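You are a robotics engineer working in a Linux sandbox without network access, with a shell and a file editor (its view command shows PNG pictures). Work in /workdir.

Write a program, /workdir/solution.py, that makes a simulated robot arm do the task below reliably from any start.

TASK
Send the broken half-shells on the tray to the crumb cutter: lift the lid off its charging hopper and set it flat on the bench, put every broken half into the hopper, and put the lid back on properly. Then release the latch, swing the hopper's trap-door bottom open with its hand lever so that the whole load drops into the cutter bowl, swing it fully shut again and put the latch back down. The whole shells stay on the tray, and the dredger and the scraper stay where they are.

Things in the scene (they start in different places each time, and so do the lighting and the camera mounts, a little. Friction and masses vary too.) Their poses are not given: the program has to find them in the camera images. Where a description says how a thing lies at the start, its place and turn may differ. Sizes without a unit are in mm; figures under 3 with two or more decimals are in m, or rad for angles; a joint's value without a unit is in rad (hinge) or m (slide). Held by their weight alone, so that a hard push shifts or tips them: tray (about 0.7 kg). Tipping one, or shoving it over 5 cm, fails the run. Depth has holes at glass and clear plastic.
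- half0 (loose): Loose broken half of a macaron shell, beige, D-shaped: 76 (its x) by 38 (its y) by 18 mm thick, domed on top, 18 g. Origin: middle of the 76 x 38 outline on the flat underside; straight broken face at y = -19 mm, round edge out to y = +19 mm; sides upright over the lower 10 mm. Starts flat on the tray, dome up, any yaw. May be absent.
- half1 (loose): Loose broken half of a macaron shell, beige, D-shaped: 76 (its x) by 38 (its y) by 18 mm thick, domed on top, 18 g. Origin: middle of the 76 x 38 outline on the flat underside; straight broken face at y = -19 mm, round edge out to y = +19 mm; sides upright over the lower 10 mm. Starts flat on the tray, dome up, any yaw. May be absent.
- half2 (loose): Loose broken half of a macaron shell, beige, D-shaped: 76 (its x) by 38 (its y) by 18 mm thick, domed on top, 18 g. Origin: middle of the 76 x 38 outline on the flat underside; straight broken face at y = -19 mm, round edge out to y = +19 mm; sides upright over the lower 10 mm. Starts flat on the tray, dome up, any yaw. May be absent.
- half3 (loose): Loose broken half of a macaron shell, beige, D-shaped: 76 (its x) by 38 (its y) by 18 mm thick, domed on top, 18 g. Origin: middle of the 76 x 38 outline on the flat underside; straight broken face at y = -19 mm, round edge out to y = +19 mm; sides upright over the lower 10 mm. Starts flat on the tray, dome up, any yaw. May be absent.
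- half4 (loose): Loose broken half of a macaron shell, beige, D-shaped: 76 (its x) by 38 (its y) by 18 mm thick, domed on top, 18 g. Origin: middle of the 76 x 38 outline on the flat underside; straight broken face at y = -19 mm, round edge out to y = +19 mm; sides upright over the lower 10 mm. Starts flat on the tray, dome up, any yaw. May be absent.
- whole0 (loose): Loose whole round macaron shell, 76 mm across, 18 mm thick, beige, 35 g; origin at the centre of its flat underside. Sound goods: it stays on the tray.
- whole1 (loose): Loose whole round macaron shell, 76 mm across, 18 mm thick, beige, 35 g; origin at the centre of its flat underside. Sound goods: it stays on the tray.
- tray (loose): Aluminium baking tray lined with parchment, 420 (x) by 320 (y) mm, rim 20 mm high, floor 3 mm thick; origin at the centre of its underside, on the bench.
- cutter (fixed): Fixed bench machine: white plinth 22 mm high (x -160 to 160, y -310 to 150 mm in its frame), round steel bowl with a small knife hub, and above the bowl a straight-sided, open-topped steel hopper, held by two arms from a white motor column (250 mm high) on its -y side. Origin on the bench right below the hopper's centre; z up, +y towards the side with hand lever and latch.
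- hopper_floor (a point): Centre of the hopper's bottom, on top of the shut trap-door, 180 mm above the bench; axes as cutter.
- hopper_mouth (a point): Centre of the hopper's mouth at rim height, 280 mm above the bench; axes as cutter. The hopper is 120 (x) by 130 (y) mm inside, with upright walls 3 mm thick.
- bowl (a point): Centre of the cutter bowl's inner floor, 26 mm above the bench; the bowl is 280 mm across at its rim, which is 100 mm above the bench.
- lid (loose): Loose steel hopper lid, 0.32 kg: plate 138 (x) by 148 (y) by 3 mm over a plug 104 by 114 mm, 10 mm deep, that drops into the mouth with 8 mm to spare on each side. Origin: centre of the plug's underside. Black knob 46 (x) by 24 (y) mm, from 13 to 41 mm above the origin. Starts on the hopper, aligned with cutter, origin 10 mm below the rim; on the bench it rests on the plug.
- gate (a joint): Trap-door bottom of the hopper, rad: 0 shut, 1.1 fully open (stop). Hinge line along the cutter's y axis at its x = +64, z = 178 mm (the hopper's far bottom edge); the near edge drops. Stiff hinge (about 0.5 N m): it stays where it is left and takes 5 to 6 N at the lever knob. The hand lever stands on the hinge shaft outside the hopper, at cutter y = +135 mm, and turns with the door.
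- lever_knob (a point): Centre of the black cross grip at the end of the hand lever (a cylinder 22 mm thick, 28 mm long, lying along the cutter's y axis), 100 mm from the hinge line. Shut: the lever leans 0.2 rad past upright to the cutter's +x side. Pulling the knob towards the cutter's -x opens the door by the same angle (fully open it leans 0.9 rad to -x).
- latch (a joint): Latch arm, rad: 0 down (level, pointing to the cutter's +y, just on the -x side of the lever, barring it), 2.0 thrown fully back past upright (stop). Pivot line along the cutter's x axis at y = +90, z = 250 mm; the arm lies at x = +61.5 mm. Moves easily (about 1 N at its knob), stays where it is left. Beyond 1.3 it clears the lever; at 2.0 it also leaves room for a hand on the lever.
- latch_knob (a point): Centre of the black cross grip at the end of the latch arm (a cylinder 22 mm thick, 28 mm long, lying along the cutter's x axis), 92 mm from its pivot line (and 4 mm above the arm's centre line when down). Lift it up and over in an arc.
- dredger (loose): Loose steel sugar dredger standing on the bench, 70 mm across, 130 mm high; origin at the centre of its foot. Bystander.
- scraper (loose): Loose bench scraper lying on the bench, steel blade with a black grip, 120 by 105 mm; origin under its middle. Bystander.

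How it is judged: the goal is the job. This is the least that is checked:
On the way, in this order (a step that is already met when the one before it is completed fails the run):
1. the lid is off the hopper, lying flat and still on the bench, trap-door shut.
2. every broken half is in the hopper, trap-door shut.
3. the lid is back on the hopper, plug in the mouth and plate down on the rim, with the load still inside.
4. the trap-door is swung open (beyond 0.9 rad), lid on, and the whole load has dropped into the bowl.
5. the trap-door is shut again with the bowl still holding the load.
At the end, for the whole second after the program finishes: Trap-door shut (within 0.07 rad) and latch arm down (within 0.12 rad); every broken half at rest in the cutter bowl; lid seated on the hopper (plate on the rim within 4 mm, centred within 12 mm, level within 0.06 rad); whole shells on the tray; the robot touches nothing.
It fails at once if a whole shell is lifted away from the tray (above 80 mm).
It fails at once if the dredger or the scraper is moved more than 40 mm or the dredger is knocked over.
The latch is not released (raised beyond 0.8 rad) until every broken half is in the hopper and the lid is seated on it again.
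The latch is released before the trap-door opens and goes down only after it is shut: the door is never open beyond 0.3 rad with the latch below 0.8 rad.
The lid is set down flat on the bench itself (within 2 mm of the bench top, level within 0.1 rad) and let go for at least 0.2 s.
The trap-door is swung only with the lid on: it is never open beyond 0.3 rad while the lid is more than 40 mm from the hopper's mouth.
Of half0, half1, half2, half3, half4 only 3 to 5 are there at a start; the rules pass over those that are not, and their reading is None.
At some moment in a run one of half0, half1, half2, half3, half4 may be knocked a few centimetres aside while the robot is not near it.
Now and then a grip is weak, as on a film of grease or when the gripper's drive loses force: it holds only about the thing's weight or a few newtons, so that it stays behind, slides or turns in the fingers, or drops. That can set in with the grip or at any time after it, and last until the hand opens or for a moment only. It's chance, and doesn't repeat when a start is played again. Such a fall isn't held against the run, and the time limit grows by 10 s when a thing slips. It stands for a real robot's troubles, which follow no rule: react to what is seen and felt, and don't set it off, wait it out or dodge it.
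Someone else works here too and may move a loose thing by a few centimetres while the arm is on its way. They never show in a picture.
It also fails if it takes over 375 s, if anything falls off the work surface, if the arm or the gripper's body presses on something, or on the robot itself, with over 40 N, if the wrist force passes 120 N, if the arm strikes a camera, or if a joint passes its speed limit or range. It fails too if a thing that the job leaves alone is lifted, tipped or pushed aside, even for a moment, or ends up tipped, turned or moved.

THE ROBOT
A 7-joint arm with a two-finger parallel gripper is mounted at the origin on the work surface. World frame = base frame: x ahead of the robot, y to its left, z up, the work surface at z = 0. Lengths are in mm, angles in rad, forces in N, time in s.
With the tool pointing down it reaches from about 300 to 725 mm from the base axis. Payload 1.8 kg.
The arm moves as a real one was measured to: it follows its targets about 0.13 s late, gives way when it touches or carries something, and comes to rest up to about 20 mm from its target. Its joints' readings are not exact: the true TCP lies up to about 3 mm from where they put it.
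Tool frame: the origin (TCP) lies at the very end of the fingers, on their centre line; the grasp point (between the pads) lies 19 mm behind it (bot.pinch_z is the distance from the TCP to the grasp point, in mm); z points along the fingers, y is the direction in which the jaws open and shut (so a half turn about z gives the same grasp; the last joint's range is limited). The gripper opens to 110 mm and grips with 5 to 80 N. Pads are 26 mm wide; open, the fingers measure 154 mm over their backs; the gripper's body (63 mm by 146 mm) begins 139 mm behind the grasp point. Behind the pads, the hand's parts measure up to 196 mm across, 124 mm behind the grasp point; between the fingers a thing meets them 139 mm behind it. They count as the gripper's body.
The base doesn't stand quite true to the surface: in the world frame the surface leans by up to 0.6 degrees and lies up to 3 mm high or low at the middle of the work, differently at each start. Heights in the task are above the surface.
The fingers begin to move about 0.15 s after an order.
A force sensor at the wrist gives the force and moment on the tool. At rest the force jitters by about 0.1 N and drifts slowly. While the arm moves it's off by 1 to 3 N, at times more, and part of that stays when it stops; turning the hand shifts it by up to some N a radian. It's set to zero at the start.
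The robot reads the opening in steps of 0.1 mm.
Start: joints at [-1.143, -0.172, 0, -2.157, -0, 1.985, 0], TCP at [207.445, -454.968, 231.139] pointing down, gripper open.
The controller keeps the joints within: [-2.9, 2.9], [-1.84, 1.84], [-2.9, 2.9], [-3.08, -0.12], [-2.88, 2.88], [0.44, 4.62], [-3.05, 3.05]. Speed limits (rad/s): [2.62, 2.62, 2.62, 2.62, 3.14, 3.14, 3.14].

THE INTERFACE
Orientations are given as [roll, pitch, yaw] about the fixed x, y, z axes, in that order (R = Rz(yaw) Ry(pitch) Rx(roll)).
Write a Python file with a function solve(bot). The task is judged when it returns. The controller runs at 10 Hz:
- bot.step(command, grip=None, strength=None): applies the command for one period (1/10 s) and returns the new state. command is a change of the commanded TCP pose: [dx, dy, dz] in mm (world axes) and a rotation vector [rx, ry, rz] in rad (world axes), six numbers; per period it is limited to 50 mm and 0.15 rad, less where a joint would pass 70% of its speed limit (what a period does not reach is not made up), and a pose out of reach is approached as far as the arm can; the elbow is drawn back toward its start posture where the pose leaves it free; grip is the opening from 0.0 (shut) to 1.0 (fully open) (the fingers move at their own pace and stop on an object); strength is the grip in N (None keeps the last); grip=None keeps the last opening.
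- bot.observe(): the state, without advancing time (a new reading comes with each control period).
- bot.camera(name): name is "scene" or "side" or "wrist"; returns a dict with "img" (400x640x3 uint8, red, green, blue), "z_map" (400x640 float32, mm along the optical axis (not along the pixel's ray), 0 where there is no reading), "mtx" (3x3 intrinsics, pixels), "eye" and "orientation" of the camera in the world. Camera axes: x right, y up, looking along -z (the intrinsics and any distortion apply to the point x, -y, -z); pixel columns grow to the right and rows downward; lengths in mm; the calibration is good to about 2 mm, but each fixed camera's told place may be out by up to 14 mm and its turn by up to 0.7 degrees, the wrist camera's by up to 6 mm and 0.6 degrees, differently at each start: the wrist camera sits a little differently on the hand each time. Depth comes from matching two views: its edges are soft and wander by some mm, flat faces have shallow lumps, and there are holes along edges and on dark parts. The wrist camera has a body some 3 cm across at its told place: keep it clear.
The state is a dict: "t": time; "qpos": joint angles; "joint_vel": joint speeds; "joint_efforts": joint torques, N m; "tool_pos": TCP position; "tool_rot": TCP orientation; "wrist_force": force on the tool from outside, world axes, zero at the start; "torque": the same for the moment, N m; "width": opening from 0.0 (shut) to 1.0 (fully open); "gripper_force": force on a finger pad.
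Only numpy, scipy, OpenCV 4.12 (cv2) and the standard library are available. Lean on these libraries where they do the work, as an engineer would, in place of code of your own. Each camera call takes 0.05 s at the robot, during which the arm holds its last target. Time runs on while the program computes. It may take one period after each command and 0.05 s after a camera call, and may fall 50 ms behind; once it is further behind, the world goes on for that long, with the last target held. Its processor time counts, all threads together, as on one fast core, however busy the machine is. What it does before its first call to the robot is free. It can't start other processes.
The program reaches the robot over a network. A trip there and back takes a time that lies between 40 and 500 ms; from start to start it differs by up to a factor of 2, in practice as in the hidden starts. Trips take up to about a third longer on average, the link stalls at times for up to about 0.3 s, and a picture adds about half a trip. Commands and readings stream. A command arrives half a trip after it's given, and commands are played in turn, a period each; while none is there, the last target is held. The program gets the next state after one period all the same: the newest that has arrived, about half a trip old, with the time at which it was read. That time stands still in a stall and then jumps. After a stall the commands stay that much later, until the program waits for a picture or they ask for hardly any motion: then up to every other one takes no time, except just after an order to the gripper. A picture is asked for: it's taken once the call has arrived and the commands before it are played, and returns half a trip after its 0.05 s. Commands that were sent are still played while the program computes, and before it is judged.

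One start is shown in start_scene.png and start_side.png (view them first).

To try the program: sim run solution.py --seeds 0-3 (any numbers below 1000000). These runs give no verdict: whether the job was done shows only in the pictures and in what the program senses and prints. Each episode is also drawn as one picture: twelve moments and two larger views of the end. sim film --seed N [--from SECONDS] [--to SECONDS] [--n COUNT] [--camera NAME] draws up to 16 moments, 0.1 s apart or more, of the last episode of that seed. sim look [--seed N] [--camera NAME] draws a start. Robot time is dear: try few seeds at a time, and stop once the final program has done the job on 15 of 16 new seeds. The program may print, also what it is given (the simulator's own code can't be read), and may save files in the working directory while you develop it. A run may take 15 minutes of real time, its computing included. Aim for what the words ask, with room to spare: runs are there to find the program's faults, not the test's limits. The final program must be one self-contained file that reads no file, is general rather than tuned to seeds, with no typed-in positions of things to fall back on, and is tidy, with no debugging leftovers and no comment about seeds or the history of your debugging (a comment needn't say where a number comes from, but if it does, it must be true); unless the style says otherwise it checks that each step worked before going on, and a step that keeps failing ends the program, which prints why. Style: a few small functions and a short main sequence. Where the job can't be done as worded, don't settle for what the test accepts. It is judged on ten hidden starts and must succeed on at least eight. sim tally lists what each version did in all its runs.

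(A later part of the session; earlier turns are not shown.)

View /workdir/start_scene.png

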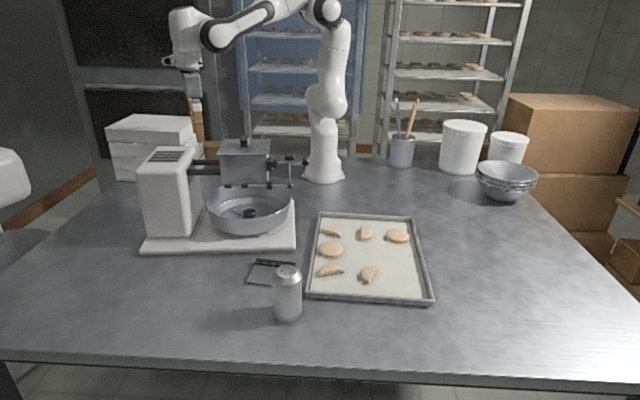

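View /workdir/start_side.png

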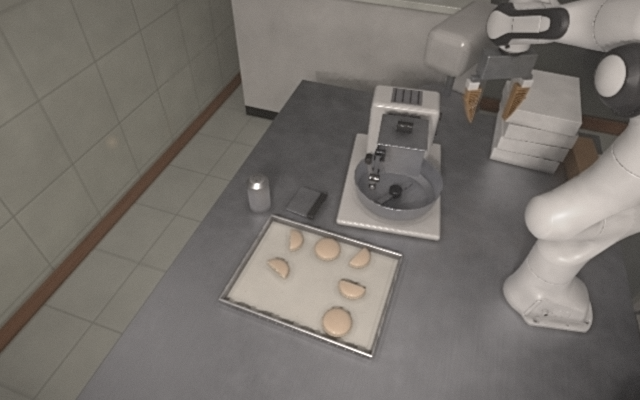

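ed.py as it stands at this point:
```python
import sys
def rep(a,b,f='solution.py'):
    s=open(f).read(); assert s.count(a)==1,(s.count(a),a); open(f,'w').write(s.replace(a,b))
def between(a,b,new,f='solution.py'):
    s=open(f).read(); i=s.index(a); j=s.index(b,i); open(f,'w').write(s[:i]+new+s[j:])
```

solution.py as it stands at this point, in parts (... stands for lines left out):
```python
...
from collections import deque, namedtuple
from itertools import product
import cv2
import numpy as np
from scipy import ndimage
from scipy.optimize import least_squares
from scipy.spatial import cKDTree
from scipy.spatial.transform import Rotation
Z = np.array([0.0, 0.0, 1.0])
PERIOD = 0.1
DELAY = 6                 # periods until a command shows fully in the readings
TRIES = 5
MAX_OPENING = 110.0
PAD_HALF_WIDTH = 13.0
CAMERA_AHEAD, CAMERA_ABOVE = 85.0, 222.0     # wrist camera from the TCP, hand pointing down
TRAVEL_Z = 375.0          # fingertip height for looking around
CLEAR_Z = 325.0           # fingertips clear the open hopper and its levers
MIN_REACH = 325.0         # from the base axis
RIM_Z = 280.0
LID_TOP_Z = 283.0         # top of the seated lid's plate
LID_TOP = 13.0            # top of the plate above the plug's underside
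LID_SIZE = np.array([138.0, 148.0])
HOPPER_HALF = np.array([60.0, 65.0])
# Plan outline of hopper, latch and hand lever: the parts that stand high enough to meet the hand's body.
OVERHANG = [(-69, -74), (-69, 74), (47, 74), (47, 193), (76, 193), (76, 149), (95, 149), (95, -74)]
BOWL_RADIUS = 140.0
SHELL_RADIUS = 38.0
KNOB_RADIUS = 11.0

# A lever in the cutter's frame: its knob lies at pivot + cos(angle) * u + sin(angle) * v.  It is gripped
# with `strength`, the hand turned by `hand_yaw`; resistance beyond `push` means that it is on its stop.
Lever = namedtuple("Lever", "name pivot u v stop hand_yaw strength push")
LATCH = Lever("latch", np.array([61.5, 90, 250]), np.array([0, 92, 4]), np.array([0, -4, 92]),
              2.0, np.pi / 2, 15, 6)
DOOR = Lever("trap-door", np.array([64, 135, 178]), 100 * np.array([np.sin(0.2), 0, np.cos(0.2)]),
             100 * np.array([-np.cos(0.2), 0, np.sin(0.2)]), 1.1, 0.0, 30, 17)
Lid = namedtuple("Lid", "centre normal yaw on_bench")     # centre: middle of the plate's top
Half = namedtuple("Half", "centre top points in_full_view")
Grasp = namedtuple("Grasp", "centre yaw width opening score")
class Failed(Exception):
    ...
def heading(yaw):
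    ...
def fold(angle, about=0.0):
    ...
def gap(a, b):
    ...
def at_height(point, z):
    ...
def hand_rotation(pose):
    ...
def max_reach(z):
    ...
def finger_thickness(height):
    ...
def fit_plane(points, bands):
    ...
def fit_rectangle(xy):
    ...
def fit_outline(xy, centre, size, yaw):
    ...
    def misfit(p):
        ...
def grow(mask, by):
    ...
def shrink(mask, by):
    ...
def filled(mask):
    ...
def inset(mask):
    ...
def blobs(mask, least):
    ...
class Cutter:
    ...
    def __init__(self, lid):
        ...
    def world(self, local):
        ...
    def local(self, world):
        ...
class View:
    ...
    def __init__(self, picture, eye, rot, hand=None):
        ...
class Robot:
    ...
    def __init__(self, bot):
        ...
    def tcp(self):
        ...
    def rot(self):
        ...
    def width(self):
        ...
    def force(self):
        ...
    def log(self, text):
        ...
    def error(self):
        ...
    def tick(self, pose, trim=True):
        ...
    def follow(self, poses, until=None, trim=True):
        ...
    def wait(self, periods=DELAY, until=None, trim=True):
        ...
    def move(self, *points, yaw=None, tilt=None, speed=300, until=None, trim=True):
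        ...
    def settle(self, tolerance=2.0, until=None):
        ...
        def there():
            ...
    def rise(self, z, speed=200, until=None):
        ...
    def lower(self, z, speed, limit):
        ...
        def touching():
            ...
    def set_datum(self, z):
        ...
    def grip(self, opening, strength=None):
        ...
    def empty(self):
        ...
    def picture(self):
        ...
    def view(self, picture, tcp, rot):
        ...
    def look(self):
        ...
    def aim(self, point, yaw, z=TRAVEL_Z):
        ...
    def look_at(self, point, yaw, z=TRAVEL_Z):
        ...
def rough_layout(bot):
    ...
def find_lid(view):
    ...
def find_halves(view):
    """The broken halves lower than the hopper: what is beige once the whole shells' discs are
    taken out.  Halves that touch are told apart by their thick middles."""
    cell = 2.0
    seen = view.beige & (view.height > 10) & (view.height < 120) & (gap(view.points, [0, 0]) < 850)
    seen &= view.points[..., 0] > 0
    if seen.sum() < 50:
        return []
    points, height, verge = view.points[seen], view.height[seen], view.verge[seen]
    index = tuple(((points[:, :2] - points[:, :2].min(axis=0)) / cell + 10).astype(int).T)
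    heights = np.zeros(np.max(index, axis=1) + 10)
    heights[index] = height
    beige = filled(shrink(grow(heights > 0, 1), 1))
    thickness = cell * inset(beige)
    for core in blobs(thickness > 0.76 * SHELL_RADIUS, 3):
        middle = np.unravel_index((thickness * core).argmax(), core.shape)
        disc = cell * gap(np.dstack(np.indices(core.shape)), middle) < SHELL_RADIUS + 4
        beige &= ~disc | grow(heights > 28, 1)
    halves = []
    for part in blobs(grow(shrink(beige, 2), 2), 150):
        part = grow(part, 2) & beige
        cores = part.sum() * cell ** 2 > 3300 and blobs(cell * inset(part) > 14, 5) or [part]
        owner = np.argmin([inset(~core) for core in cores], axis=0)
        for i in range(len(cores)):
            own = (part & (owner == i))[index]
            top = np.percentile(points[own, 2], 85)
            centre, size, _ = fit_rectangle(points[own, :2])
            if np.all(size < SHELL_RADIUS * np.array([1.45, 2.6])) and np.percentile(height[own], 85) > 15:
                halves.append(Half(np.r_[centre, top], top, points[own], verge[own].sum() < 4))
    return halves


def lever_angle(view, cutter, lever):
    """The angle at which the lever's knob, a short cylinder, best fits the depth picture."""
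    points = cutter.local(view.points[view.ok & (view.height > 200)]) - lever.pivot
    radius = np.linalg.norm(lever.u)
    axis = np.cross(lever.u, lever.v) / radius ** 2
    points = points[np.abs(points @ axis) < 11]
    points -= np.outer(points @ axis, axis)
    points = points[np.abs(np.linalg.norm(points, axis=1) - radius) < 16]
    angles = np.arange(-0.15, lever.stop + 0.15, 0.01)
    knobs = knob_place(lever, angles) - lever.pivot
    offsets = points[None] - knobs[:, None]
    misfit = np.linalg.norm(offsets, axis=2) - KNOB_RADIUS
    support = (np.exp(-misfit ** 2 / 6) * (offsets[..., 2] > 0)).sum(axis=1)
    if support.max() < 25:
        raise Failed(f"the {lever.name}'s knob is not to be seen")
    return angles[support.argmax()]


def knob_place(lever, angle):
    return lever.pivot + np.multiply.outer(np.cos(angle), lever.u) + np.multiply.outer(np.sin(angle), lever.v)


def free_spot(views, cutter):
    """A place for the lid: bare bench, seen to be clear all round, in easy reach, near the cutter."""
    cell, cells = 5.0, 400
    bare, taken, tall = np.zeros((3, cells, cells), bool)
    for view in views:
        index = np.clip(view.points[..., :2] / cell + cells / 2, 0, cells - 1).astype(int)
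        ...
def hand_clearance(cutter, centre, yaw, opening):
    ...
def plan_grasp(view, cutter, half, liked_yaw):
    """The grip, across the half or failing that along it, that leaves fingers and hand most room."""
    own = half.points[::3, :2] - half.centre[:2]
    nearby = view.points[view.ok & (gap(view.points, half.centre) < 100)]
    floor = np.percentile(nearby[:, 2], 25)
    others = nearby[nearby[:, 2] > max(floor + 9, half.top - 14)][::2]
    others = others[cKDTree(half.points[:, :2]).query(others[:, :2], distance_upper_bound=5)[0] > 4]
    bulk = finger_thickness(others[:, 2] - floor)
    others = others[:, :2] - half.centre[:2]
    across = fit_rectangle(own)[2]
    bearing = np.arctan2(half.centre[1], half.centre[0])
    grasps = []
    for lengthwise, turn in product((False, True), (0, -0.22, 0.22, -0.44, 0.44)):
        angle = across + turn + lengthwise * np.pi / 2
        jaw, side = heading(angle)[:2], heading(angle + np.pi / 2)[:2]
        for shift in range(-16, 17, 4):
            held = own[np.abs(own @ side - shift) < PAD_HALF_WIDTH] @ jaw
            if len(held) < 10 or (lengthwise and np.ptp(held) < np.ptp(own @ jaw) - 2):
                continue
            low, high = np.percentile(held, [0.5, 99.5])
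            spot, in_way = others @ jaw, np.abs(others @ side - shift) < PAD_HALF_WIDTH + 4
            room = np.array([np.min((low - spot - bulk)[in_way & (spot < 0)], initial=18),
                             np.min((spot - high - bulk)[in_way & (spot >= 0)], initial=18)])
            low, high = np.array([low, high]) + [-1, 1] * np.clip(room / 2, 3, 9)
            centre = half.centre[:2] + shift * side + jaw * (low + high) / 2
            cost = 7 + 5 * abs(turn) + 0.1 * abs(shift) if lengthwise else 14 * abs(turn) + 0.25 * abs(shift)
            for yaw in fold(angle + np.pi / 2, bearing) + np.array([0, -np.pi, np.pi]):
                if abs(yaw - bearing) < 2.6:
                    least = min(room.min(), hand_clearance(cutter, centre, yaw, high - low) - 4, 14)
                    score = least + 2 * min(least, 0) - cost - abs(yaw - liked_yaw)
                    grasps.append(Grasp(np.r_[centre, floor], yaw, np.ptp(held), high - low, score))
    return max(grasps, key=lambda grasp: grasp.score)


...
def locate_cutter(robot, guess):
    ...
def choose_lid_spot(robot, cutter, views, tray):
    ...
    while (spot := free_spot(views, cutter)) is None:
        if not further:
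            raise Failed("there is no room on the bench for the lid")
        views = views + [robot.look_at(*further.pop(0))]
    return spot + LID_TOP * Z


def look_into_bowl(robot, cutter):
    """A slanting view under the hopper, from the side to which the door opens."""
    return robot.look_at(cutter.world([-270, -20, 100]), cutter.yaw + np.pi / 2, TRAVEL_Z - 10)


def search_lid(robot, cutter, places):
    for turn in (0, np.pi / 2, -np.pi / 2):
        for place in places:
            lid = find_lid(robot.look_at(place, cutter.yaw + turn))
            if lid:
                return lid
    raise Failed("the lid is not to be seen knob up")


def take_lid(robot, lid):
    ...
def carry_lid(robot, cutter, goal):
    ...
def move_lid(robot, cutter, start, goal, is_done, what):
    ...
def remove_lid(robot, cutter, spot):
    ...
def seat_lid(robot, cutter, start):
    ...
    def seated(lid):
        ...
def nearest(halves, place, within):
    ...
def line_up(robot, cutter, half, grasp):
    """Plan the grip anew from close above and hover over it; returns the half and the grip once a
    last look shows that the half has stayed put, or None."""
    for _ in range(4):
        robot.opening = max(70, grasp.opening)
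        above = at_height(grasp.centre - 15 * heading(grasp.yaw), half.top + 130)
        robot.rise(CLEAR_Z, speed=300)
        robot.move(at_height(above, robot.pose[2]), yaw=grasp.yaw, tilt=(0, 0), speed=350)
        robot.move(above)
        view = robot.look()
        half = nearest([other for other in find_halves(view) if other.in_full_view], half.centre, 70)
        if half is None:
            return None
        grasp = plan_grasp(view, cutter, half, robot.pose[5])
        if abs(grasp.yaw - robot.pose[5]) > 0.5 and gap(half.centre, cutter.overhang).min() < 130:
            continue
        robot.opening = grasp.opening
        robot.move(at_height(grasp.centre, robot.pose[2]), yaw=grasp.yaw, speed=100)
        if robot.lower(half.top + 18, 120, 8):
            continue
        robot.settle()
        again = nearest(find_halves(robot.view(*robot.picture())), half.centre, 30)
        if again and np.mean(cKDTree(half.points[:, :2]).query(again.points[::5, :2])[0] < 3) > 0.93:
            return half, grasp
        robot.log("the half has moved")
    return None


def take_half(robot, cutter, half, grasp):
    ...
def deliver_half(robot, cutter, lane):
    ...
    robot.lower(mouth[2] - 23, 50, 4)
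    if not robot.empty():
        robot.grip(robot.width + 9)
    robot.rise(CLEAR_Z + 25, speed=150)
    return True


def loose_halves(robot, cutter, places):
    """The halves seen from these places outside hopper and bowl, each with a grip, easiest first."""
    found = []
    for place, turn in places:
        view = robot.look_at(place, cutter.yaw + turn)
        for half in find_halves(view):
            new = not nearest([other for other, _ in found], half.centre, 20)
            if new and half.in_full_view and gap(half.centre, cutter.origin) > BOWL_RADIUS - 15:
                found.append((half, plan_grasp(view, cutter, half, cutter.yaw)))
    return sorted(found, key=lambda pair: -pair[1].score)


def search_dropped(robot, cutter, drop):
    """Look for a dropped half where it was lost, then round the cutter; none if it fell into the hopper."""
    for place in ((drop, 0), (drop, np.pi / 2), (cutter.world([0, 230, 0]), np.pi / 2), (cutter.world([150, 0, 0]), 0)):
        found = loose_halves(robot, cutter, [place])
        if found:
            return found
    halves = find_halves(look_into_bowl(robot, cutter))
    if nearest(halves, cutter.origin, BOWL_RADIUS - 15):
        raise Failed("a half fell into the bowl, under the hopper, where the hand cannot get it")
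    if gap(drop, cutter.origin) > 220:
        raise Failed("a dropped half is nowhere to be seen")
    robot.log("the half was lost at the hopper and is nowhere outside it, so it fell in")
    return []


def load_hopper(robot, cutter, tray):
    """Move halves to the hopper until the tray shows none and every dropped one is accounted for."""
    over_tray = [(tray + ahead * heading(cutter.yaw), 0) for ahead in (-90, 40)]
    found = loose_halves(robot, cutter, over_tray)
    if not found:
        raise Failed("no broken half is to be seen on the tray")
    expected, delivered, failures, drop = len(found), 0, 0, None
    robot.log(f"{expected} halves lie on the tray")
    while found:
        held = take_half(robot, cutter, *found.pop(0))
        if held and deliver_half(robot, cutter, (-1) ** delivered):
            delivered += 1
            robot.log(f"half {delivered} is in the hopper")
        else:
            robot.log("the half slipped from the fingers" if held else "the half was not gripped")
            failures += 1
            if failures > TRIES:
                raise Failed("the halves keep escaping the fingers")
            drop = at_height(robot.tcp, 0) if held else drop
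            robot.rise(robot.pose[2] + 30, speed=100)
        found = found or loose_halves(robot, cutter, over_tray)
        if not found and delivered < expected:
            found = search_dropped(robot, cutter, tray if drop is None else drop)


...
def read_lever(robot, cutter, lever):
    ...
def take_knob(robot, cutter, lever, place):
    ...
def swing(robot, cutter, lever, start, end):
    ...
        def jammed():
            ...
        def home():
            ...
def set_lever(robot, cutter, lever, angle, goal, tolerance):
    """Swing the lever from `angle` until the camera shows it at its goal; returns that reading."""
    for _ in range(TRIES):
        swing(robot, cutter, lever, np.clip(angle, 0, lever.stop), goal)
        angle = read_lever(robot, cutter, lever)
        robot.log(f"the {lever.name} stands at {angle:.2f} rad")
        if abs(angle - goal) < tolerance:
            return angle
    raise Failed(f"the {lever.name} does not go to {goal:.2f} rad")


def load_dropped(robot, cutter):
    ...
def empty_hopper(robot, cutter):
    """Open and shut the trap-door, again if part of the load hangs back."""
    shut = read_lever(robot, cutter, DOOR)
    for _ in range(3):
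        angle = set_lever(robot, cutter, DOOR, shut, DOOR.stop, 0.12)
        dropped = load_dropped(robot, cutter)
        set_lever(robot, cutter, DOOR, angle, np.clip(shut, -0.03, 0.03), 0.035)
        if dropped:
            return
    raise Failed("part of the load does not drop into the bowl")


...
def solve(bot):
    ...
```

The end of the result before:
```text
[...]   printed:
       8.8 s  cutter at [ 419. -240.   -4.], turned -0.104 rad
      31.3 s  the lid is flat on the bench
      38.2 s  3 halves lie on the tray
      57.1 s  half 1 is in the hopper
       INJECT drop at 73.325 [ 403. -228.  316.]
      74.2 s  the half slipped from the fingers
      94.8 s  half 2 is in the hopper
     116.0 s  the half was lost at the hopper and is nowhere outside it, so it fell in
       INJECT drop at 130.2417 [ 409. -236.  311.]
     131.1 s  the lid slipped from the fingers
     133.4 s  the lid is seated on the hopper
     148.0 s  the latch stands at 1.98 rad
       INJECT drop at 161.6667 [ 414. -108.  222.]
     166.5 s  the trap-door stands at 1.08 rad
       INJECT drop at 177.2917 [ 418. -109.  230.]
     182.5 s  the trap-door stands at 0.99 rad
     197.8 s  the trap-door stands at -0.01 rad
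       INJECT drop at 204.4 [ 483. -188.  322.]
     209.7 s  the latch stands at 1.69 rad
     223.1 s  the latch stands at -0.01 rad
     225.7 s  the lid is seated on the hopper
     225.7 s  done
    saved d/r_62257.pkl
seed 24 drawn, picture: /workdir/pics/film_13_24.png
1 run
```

```bash
cd /workdir; python3 - <<'E'
from ed import *
between("def loose_halves","    if gap(drop, cutter.origin) > 220",'''def loose_halves(cutter, views):
    """The halves that these views show outside hopper and bowl, each with a grip, easiest first."""
    found = []
    for view in views:
        for half in find_halves(view):
            new = not nearest([other for other, _ in found], half.centre, 20)
            if new and half.in_full_view and gap(half.centre, cutter.origin) > BOWL_RADIUS - 15:
                found.append((half, plan_grasp(view, cutter, half, cutter.yaw)))
    return sorted(found, key=lambda pair: -pair[1].score)


def survey_tray(robot, cutter, tray):
    """Two overlapping views, so that the fingers hide nothing."""
    return loose_halves(cutter, [robot.look_at(tray + ahead * heading(cutter.yaw), cutter.yaw) for ahead in (-90, 40)])


def search_dropped(robot, cutter, drop):
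    """Look for a dropped half where it was lost, then round the cutter; none if it fell into the hopper."""
    places = [(drop, 0), (drop, np.pi / 2), (cutter.world([0, 230, 0]), np.pi / 2),
              (cutter.world(BOWL_OUTLOOK), np.pi / 2), (cutter.world([150, 0, 0]), 0)]
    in_bowl = False
    for place, turn in places:
        view = robot.look_at(place, cutter.yaw + turn)
        if found := loose_halves(cutter, [view]):
            return found
        in_bowl |= nearest(find_halves(view), cutter.origin, BOWL_RADIUS - 15) is not None
    if in_bowl:
        raise Failed("a half fell into the bowl, under the hopper, and this program cannot fetch it from there")
''')
rep('''    over_tray = [(tray + ahead * heading(cutter.yaw), 0) for ahead in (-90, 40)]
    found = loose_halves(robot, cutter, over_tray)
''','''    found = survey_tray(robot, cutter, tray)
''')
rep("found or loose_halves(robot, cutter, over_tray)","found or survey_tray(robot, cutter, tray)")
between("def look_into_bowl","def search_lid","")
rep("look_into_bowl(robot, cutter)","robot.look_at(cutter.world(BOWL_OUTLOOK), cutter.yaw + np.pi / 2)")
rep("BOWL_RADIUS = 140.0\n","BOWL_RADIUS = 140.0\nBOWL_OUTLOOK = np.array([-270.0, -20.0, 100.0])     # cutter frame: aimed here, the camera sees under the hopper\n")
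rep('''        cores = part.sum() * cell ** 2 > 3300 and blobs(cell * inset(part) > 14, 5) or [part]
''','''        several = part.sum() * cell ** 2 > 3300
        cores = (blobs(cell * inset(part) > 14, 5) if several else []) or [part]
''')
rep('''            own = (part & (owner == i))[index]
''','''            own = (part & (owner == i))[index]
            if own.sum() < 30:
                continue
''')
rep('''def knob_place(lever, angle):
    return lever.pivot + np.multiply.outer(np.cos(angle), lever.u) + np.multiply.outer(np.sin(angle), lever.v)


''','')
rep('''def lever_angle''','''def knob_place(lever, angles):
    return lever.pivot + np.outer(np.cos(angles), lever.u) + np.outer(np.sin(angles), lever.v)


def lever_angle''')
rep('''"""The angle at which the lever's knob''','''"""The angle at which the lever's knob''')
rep('''    """Plan the grip anew''','''    """Plan the grip anew''')
rep('''    return max(grasps, key''','''    return max(grasps, key''')
E
cat > ends.py <<'E'
import sys,cv2,glob,os,numpy as np
I=[]
for s in sys.argv[1:]:
    f=max(glob.glob(f'pics/film_*_{s}.png'),key=os.path.getmtime);im=cv2.imread(f)
    a=cv2.resize(im[675:,600:][60:,150:470],None,fx=1.4,fy=1.4,interpolation=cv2.INTER_CUBIC);cv2.putText(a,s,(5,25),0,.9,(0,255,255),2);I.append(a)
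while len(I)%4 and len(I)>4:I.append(I[0]*0)
cv2.imwrite('a.png',np.vstack([np.hstack(I[k:k+4]) for k in range(0,len(I),4)]))
E
python3 ends.py 14 24 34 6; python3 -c "import solution"; awk 'length>120' solution.py
```

View /workdir/a.png

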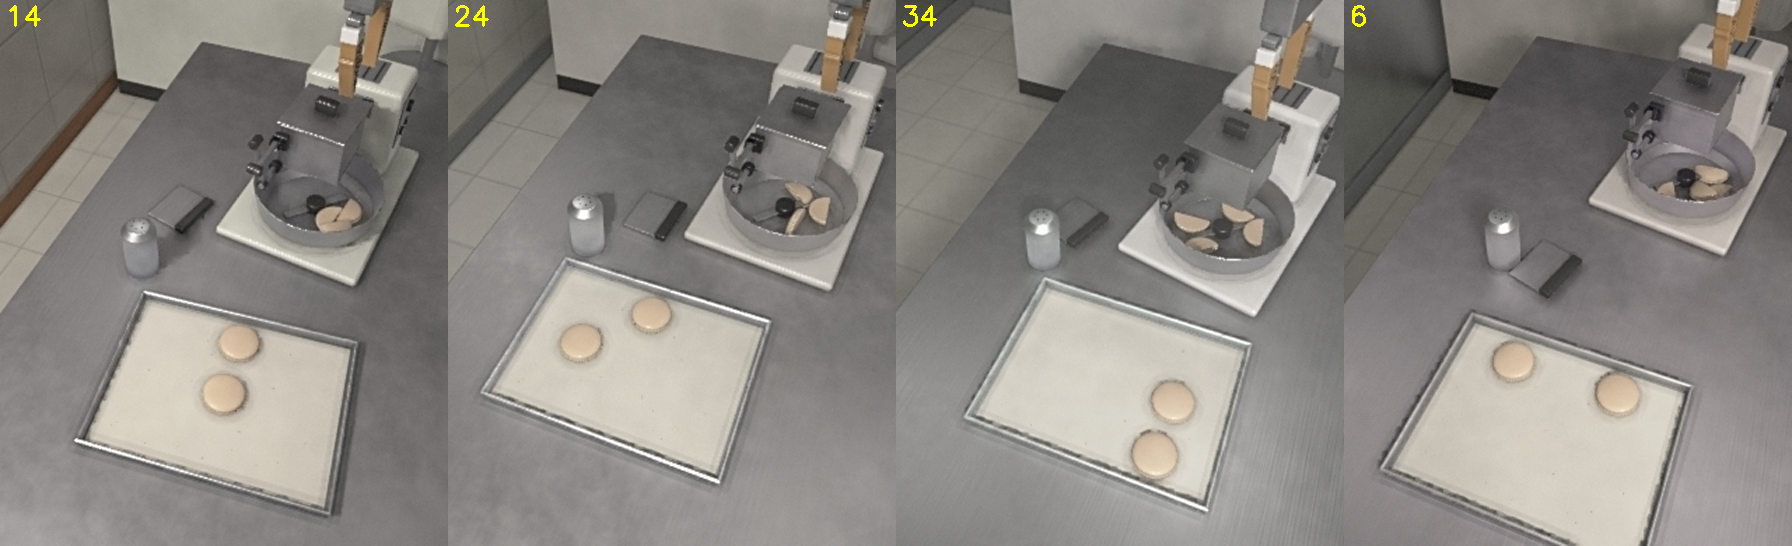

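```bash
cd /workdir; time sim run solution.py --seeds 100-107 2>&1 | grep -v "is in the hopper"; python3 ends.py 100 101 102 103 104 105 106 107
```

View /workdir/a.png

```text
seed 100: ran (219.33 s, 1.11 s of it while the program computed)
  peaks (forces smoothed over 0.04 s; joint_speed as a share of its limit): {'wrist_N': 16.98, 'joint_speed': 0.48}; upsets: ['half4 knocked at 8.7 s']
  printed:
       8.7 s  cutter at [ 442. -251.    1.], turned 0.161 rad
      29.9 s  the lid is flat on the bench
      36.8 s  4 halves lie on the tray
     148.0 s  the lid is seated on the hopper
     162.7 s  the latch stands at 1.98 rad
     180.7 s  the trap-door stands at 1.10 rad
     200.7 s  the trap-door stands at -0.02 rad
     215.4 s  the latch stands at -0.01 rad
     217.9 s  the lid is seated on the hopper
     217.9 s  done
seed 101: ran (263.82 s, 1.04 s of it while the program computed)
  peaks (forces smoothed over 0.04 s; joint_speed as a share of its limit): {'wrist_N': 17.35, 'joint_speed': 0.54}; upsets: ['half1 knocked at 32.5 s']
  printed:
       8.8 s  cutter at [ 412. -263.   -3.], turned -0.008 rad
      31.3 s  the lid is flat on the bench
      38.3 s  5 halves lie on the tray
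      70.2 s  the half slipped from the fingers
     189.7 s  the lid is seated on the hopper
     205.7 s  the latch stands at 1.96 rad
     224.0 s  the trap-door stands at 1.11 rad
     243.6 s  the trap-door stands at -0.02 rad
     259.9 s  the latch stands at -0.01 rad
     262.4 s  the lid is seated on the hopper
     262.4 s  done
seed 102: ran (230.92 s, 1.02 s of it while the program computed)
  peaks (forces smoothed over 0.04 s; joint_speed as a share of its limit): {'wrist_N': 15.95, 'joint_speed': 0.47}; upsets: ['half1 knocked at 11.6 s']
  printed:
       9.2 s  cutter at [ 522. -368.   -9.], turned -0.131 rad
      33.1 s  the lid is flat on the bench
      40.4 s  3 halves lie on the tray
     125.8 s  the lid slipped from the fingers
     152.5 s  the lid is seated on the hopper
     168.5 s  the latch stands at 1.96 rad
     185.7 s  the trap-door stands at 1.09 rad
     207.8 s  the trap-door stands at -0.03 rad
     226.8 s  the latch stands at -0.01 rad
     229.5 s  the lid is seated on the hopper
     229.5 s  done
seed 103: ran (198.63 s, 1.0 s of it while the program computed)
  peaks (forces smoothed over 0.04 s; joint_speed as a share of its limit): {'wrist_N': 17.32, 'joint_speed': 0.48}; upsets: ['half1 knocked at 24.9 s']
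  printed:
       9.0 s  cutter at [ 478. -278.   -2.], turned 0.208 rad
      30.7 s  the lid is flat on the bench
      37.2 s  3 halves lie on the tray
     125.9 s  the lid is seated on the hopper
     141.5 s  the latch stands at 1.97 rad
     158.4 s  the trap-door stands at 1.08 rad
     177.8 s  the trap-door stands at -0.05 rad
     194.7 s  the latch stands at -0.01 rad
     197.3 s  the lid is seated on the hopper
     197.3 s  done
seed 104: ran (243.57 s, 1.39 s of it while the program computed)
  peaks (forces smoothed over 0.04 s; joint_speed as a share of its limit): {'wrist_N': 16.87, 'joint_speed': 0.48}; upsets: ['half0 knocked at 31.0 s']
  printed:
       8.6 s  cutter at [ 429. -362.   -1.], turned -0.085 rad
      30.0 s  the lid is flat on the bench
      37.2 s  4 halves lie on the tray
      47.9 s  the half slipped from the fingers
     170.3 s  the lid is seated on the hopper
     186.7 s  the latch stands at 1.97 rad
     204.5 s  the trap-door stands at 1.12 rad
     223.9 s  the trap-door stands at 0.01 rad
     239.6 s  the latch stands at -0.01 rad
     242.1 s  the lid is seated on the hopper
     242.1 s  done
seed 105: ran (218.81 s, 1.11 s of it while the program computed)
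  peaks (forces smoothed over 0.04 s; joint_speed as a share of its limit): {'wrist_N': 16.41, 'joint_speed': 0.57}; upsets: ['half1 knocked at 31.1 s']
  printed:
       8.7 s  cutter at [ 426. -212.    4.], turned -0.133 rad
      31.7 s  the lid is flat on the bench
      38.5 s  4 halves lie on the tray
     146.1 s  the lid is seated on the hopper
     161.1 s  the latch stands at 1.98 rad
     178.9 s  the trap-door stands at 1.12 rad
     198.3 s  the trap-door stands at 0.00 rad
     214.9 s  the latch stands at -0.01 rad
     217.4 s  the lid is seated on the hopper
     217.4 s  done
seed 106: ran (220.67 s, 1.12 s of it while the program computed)
  peaks (forces smoothed over 0.04 s; joint_speed as a share of its limit): {'wrist_N': 14.79, 'joint_speed': 0.48}; upsets: ['half0 knocked at 48.1 s']
  printed:
       9.4 s  cutter at [ 550. -341.   -1.], turned 0.053 rad
      33.9 s  the lid is flat on the bench
      41.1 s  3 halves lie on the tray
     143.1 s  the lid is seated on the hopper
     159.1 s  the latch stands at 1.94 rad
     176.6 s  the trap-door stands at 1.12 rad
     197.5 s  the trap-door stands at 0.03 rad
     216.5 s  the latch stands at 0.00 rad
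     219.2 s  the lid is seated on the hopper
     219.2 s  done
seed 107: ran (242.49 s, 1.16 s of it while the program computed)
  peaks (forces smoothed over 0.04 s; joint_speed as a share of its limit): {'wrist_N': 12.94, 'joint_speed': 0.46}; upsets: ['half1 knocked at 54.7 s']
  printed:
       9.0 s  cutter at [ 566. -259.    0.], turned -0.088 rad
      30.7 s  the lid is flat on the bench
      37.5 s  5 halves lie on the tray
     168.7 s  the lid is seated on the hopper
     183.8 s  the latch stands at 1.94 rad
     200.5 s  the trap-door stands at 1.11 rad
     221.3 s  the trap-door stands at -0.01 rad
     238.5 s  the latch stands at 0.00 rad
     241.1 s  the lid is seated on the hopper
     241.1 s  done
seed 100 drawn, picture: /workdir/pics/film_21_100.png
seed 101 drawn, picture: /workdir/pics/film_21_101.png
seed 102 drawn, picture: /workdir/pics/film_21_102.png
seed 103 drawn, picture: /workdir/pics/film_21_103.png
seed 104 drawn, picture: /workdir/pics/film_21_104.png
seed 105 drawn, picture: /workdir/pics/film_21_105.png
seed 106 drawn, picture: /workdir/pics/film_21_106.png
seed 107 drawn, picture: /workdir/pics/film_21_107.png
8 run

real	10m29.995s
user	0m0.044s
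sys	0m0.009s
```

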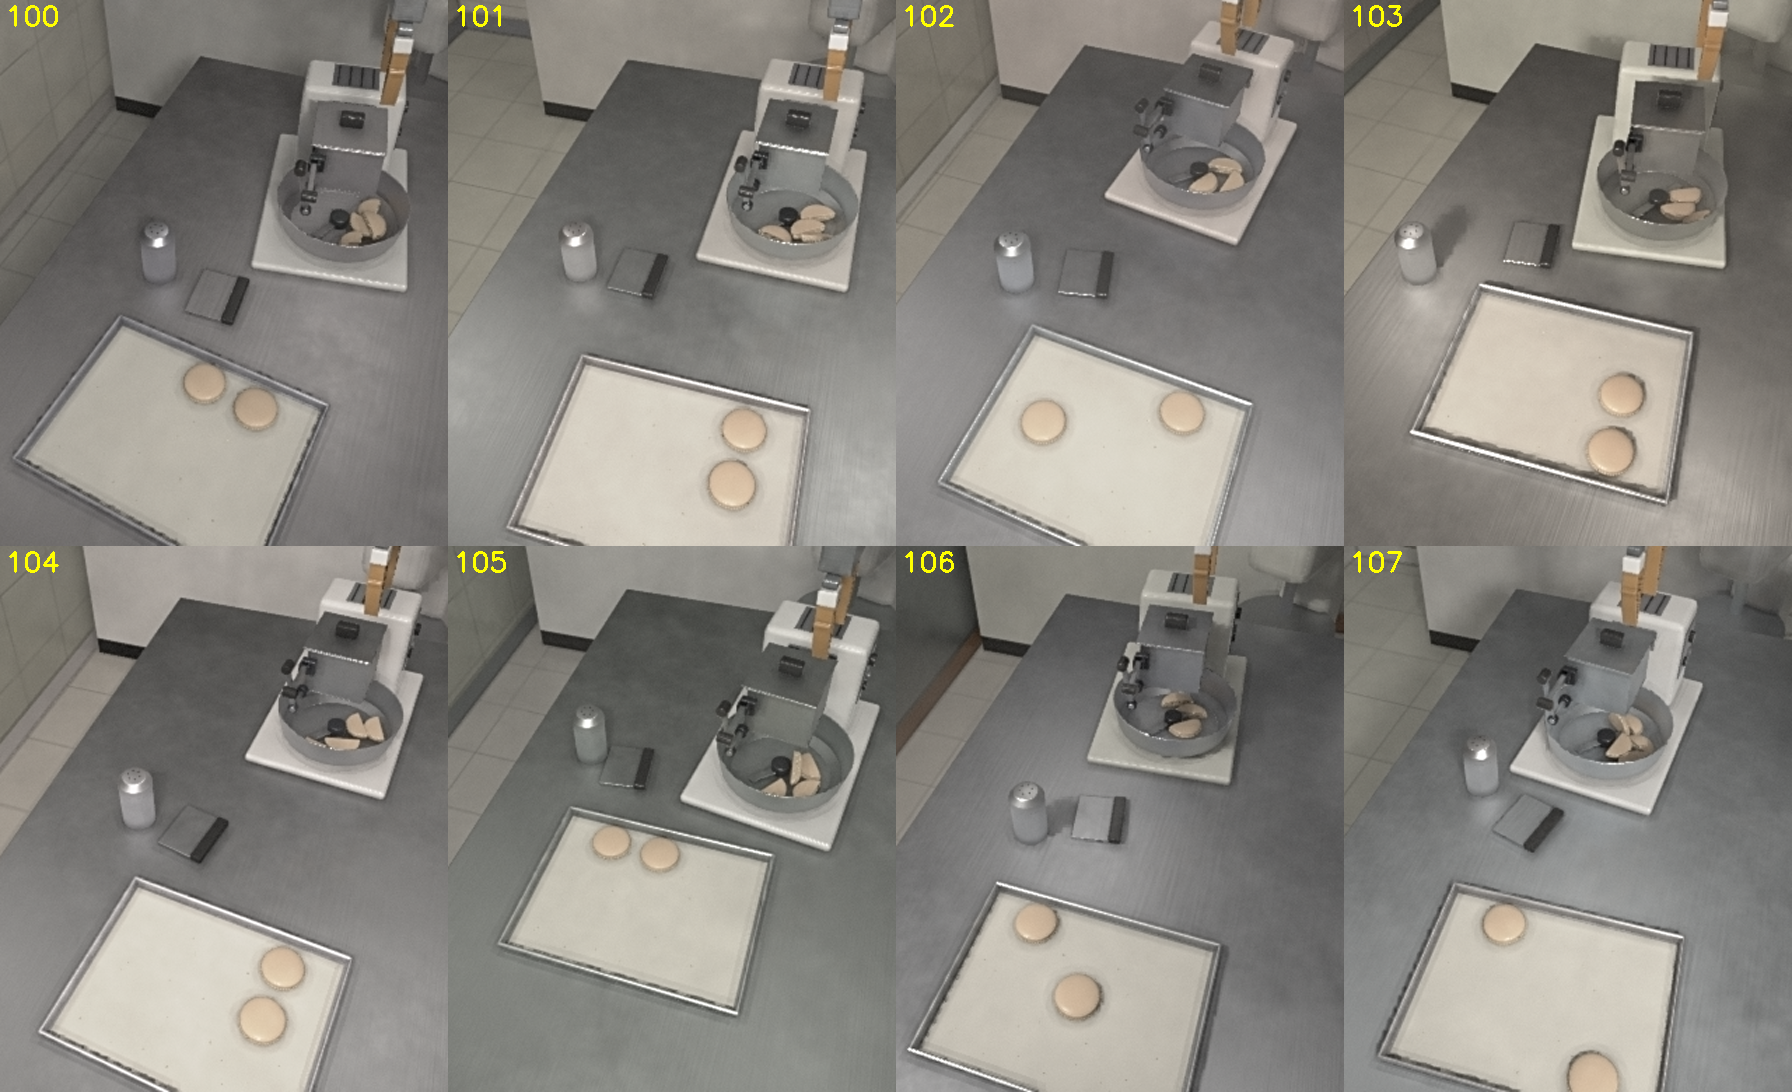

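```bash
cd /workdir; sim film --seed 102 --from 121 --to 130 --n 12 --camera side; sim film --seed 106 --from 42 --to 112 --n 16 --camera wrist
```

```text
picture: /workdir/pics/part_2_102.png
picture: /workdir/pics/part_3_106.png
```

View /workdir/pics/part_2_102.png

View /workdir/pics/part_3_106.png

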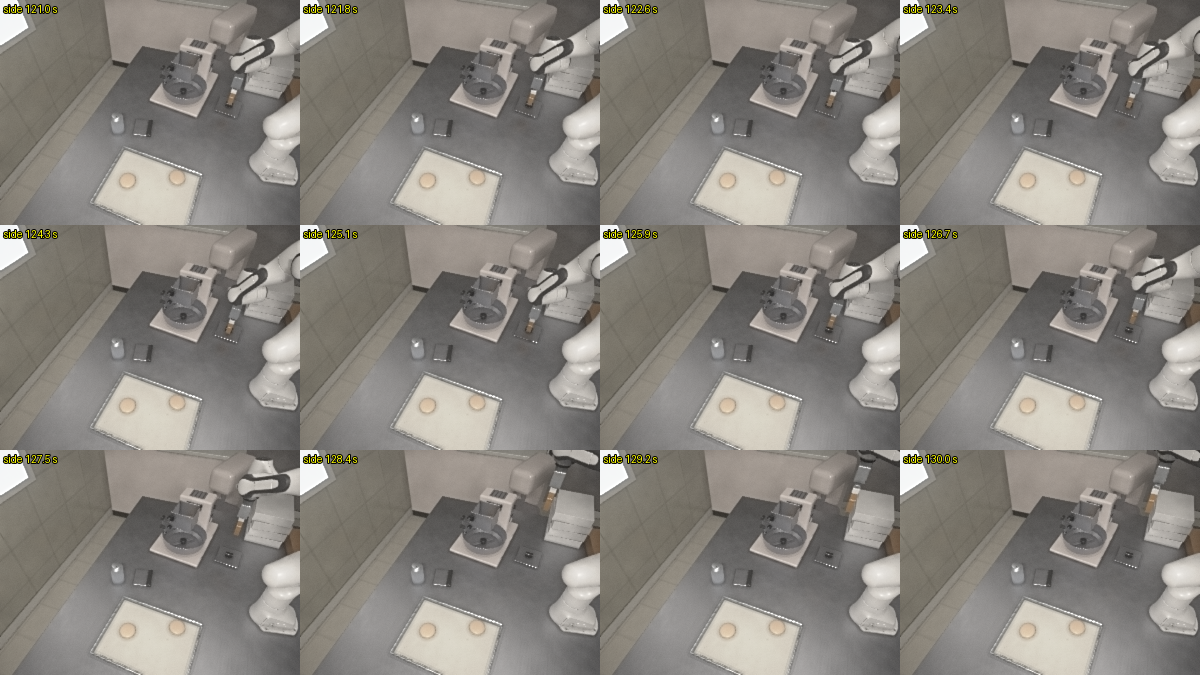

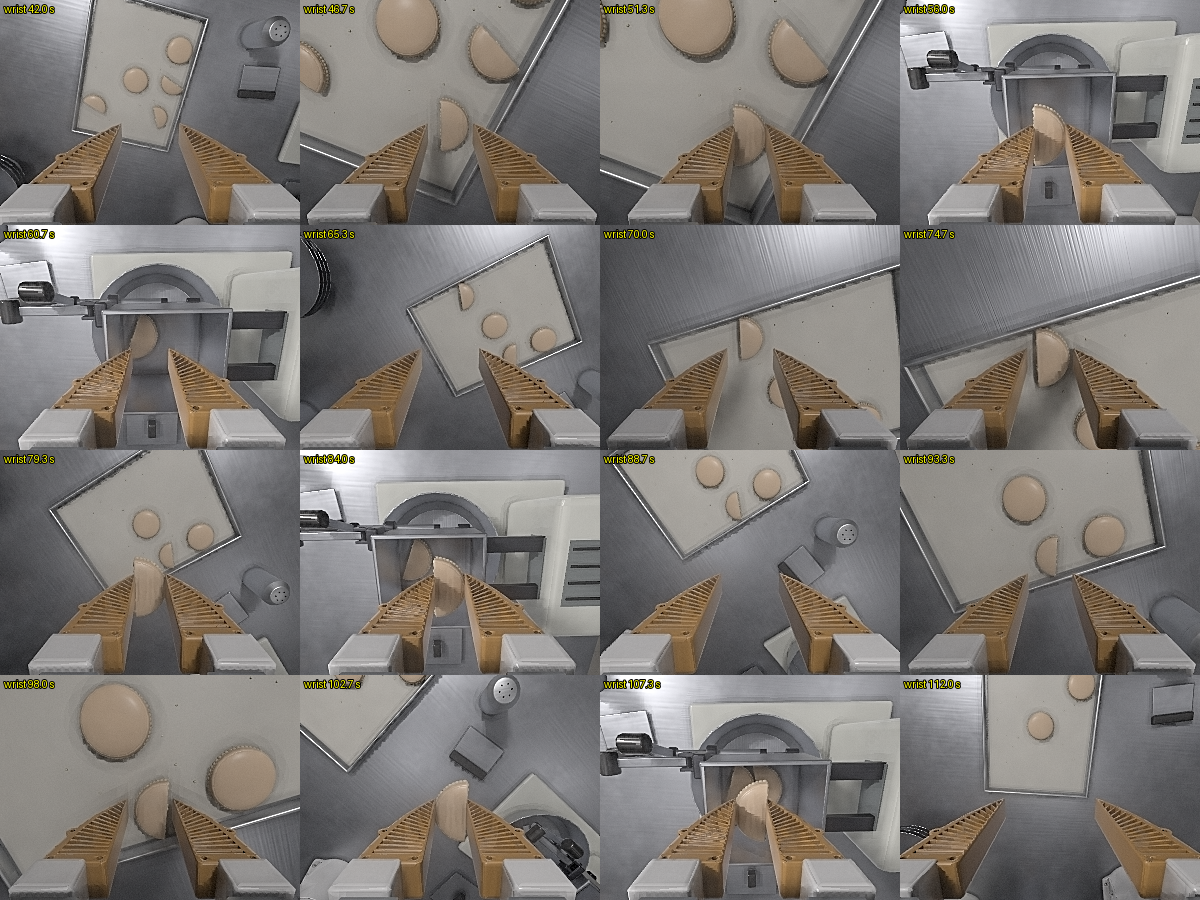

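```bash
cd /workdir; python3 - <<'E'
from ed import *
rep('''    for view in views:
        for half in find_halves(view):
            new = not nearest([other for other, _ in found], half.centre, 20)
''','''    for view in views:
        known = [half for half, _ in found]
        for half in find_halves(view):
            new = not nearest(known, half.centre, 60)        # it may have been nudged between two views
''')
rep('''        if not found and delivered < expected:
            found = search_dropped(robot, cutter, tray if drop is None else drop)
''','''        if not found and delivered < expected and drop is not None:
            found = search_dropped(robot, cutter, drop)
''')
rep('''    """Swing the lever from `angle` until the camera shows it at its goal; returns that reading."""
''','''    """Swing the lever from `angle` until the camera shows that it has reached its goal; returns that reading."""
    way = np.sign(goal - angle)
''')
rep("np.clip(angle, 0, lever.stop), goal)","angle, goal)")
rep("        if abs(angle - goal) < tolerance:","        if way * (goal - angle) < tolerance:")
rep('''    shut = read_lever(robot, cutter, DOOR)
''','''    shut = np.clip(read_lever(robot, cutter, DOOR), -0.06, 0.04)      # the door is still latched shut: its zero
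''')
rep("# the door is still latched shut: its zero","# the untouched door gives the zero")
rep("shut, DOOR.stop, 0.12)","shut, shut + DOOR.stop, 0.14)")
rep("np.clip(shut, -0.03, 0.03), 0.035)","shut, 0.035)")
E
awk 'length>120' solution.py; sim run solution.py --seeds 200-207 > v1.txt 2>&1; grep -v "is in the hopper\|picture\|lid is\|cutter at\|printed" v1.txt; python3 ends.py 200 201 202 203 204 205 206 207
```

View /workdir/a.png

```text
seed 200: ran (207.12 s, 0.99 s of it while the program computed)
  peaks (forces smoothed over 0.04 s; joint_speed as a share of its limit): {'wrist_N': 15.56, 'joint_speed': 0.48}
      38.6 s  3 halves lie on the tray
     147.2 s  the latch stands at 2.02 rad
     164.1 s  the trap-door stands at 1.12 rad
     184.7 s  the trap-door stands at 0.04 rad
     202.8 s  the latch stands at -0.01 rad
     205.8 s  done
seed 201: ran (224.07 s, 0.55 s of it while the program computed)
  peaks (forces smoothed over 0.04 s; joint_speed as a share of its limit): {'wrist_N': 16.43, 'joint_speed': 0.46}; upsets: ['half2 knocked at 11.5 s']
      40.1 s  4 halves lie on the tray
     164.4 s  the latch stands at 1.97 rad
     182.8 s  the trap-door stands at 1.12 rad
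     202.9 s  the trap-door stands at 0.03 rad
     220.0 s  the latch stands at -0.01 rad
     222.7 s  done
seed 202: ran (224.38 s, 0.85 s of it while the program computed)
  peaks (forces smoothed over 0.04 s; joint_speed as a share of its limit): {'wrist_N': 17.95, 'joint_speed': 0.54}; upsets: ['half0 knocked at 36.0 s']
      37.5 s  4 halves lie on the tray
     166.5 s  the latch stands at 1.98 rad
     185.2 s  the trap-door stands at 1.09 rad
     205.2 s  the trap-door stands at -0.03 rad
     220.3 s  the latch stands at 0.00 rad
     223.0 s  done
seed 203: ran (241.97 s, 0.93 s of it while the program computed)
  peaks (forces smoothed over 0.04 s; joint_speed as a share of its limit): {'wrist_N': 16.47, 'joint_speed': 0.46}; upsets: ['half4 knocked at 15.7 s']
      38.1 s  5 halves lie on the tray
     182.7 s  the latch stands at 1.99 rad
     201.1 s  the trap-door stands at 1.11 rad
     221.4 s  the trap-door stands at -0.02 rad
     238.0 s  the latch stands at -0.01 rad
     240.6 s  done
seed 204: ran (226.32 s, 1.12 s of it while the program computed)
  peaks (forces smoothed over 0.04 s; joint_speed as a share of its limit): {'wrist_N': 16.44, 'joint_speed': 0.48}; upsets: ['half1 knocked at 25.4 s']
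      36.6 s  4 halves lie on the tray
     168.6 s  the latch stands at 2.01 rad
     186.6 s  the trap-door stands at 1.10 rad
     206.8 s  the trap-door stands at -0.02 rad
     222.3 s  the latch stands at -0.01 rad
     224.9 s  done
seed 205: ran (233.75 s, 0.81 s of it while the program computed)
  peaks (forces smoothed over 0.04 s; joint_speed as a share of its limit): {'wrist_N': 16.7, 'joint_speed': 0.49}; upsets: ['half1 knocked at 14.3 s']
      38.2 s  3 halves lie on the tray
     116.0 s  the half was not gripped
     126.4 s  the half was not gripped
     173.1 s  the latch stands at 1.95 rad
     191.5 s  the trap-door stands at 1.10 rad
     213.8 s  the trap-door stands at -0.02 rad
     229.8 s  the latch stands at 0.00 rad
     232.4 s  done
seed 206: ran (228.24 s, 1.42 s of it while the program computed)
  peaks (forces smoothed over 0.04 s; joint_speed as a share of its limit): {'wrist_N': 18.45, 'joint_speed': 0.55}; upsets: ['half2 knocked at 78.5 s']
      38.5 s  4 halves lie on the tray
     168.0 s  the latch stands at 2.01 rad
     186.0 s  the trap-door stands at 1.10 rad
     206.9 s  the trap-door stands at -0.04 rad
     223.9 s  the latch stands at 0.00 rad
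     226.8 s  done
seed 207: ran (203.17 s, 0.79 s of it while the program computed)
  peaks (forces smoothed over 0.04 s; joint_speed as a share of its limit): {'wrist_N': 16.37, 'joint_speed': 0.51}; upsets: ['half1 knocked at 49.1 s']
      37.6 s  3 halves lie on the tray
     145.9 s  the latch stands at 2.00 rad
     163.3 s  the trap-door stands at 1.10 rad
     182.8 s  the trap-door stands at -0.02 rad
     199.1 s  the latch stands at -0.01 rad
     201.8 s  done
8 run
```

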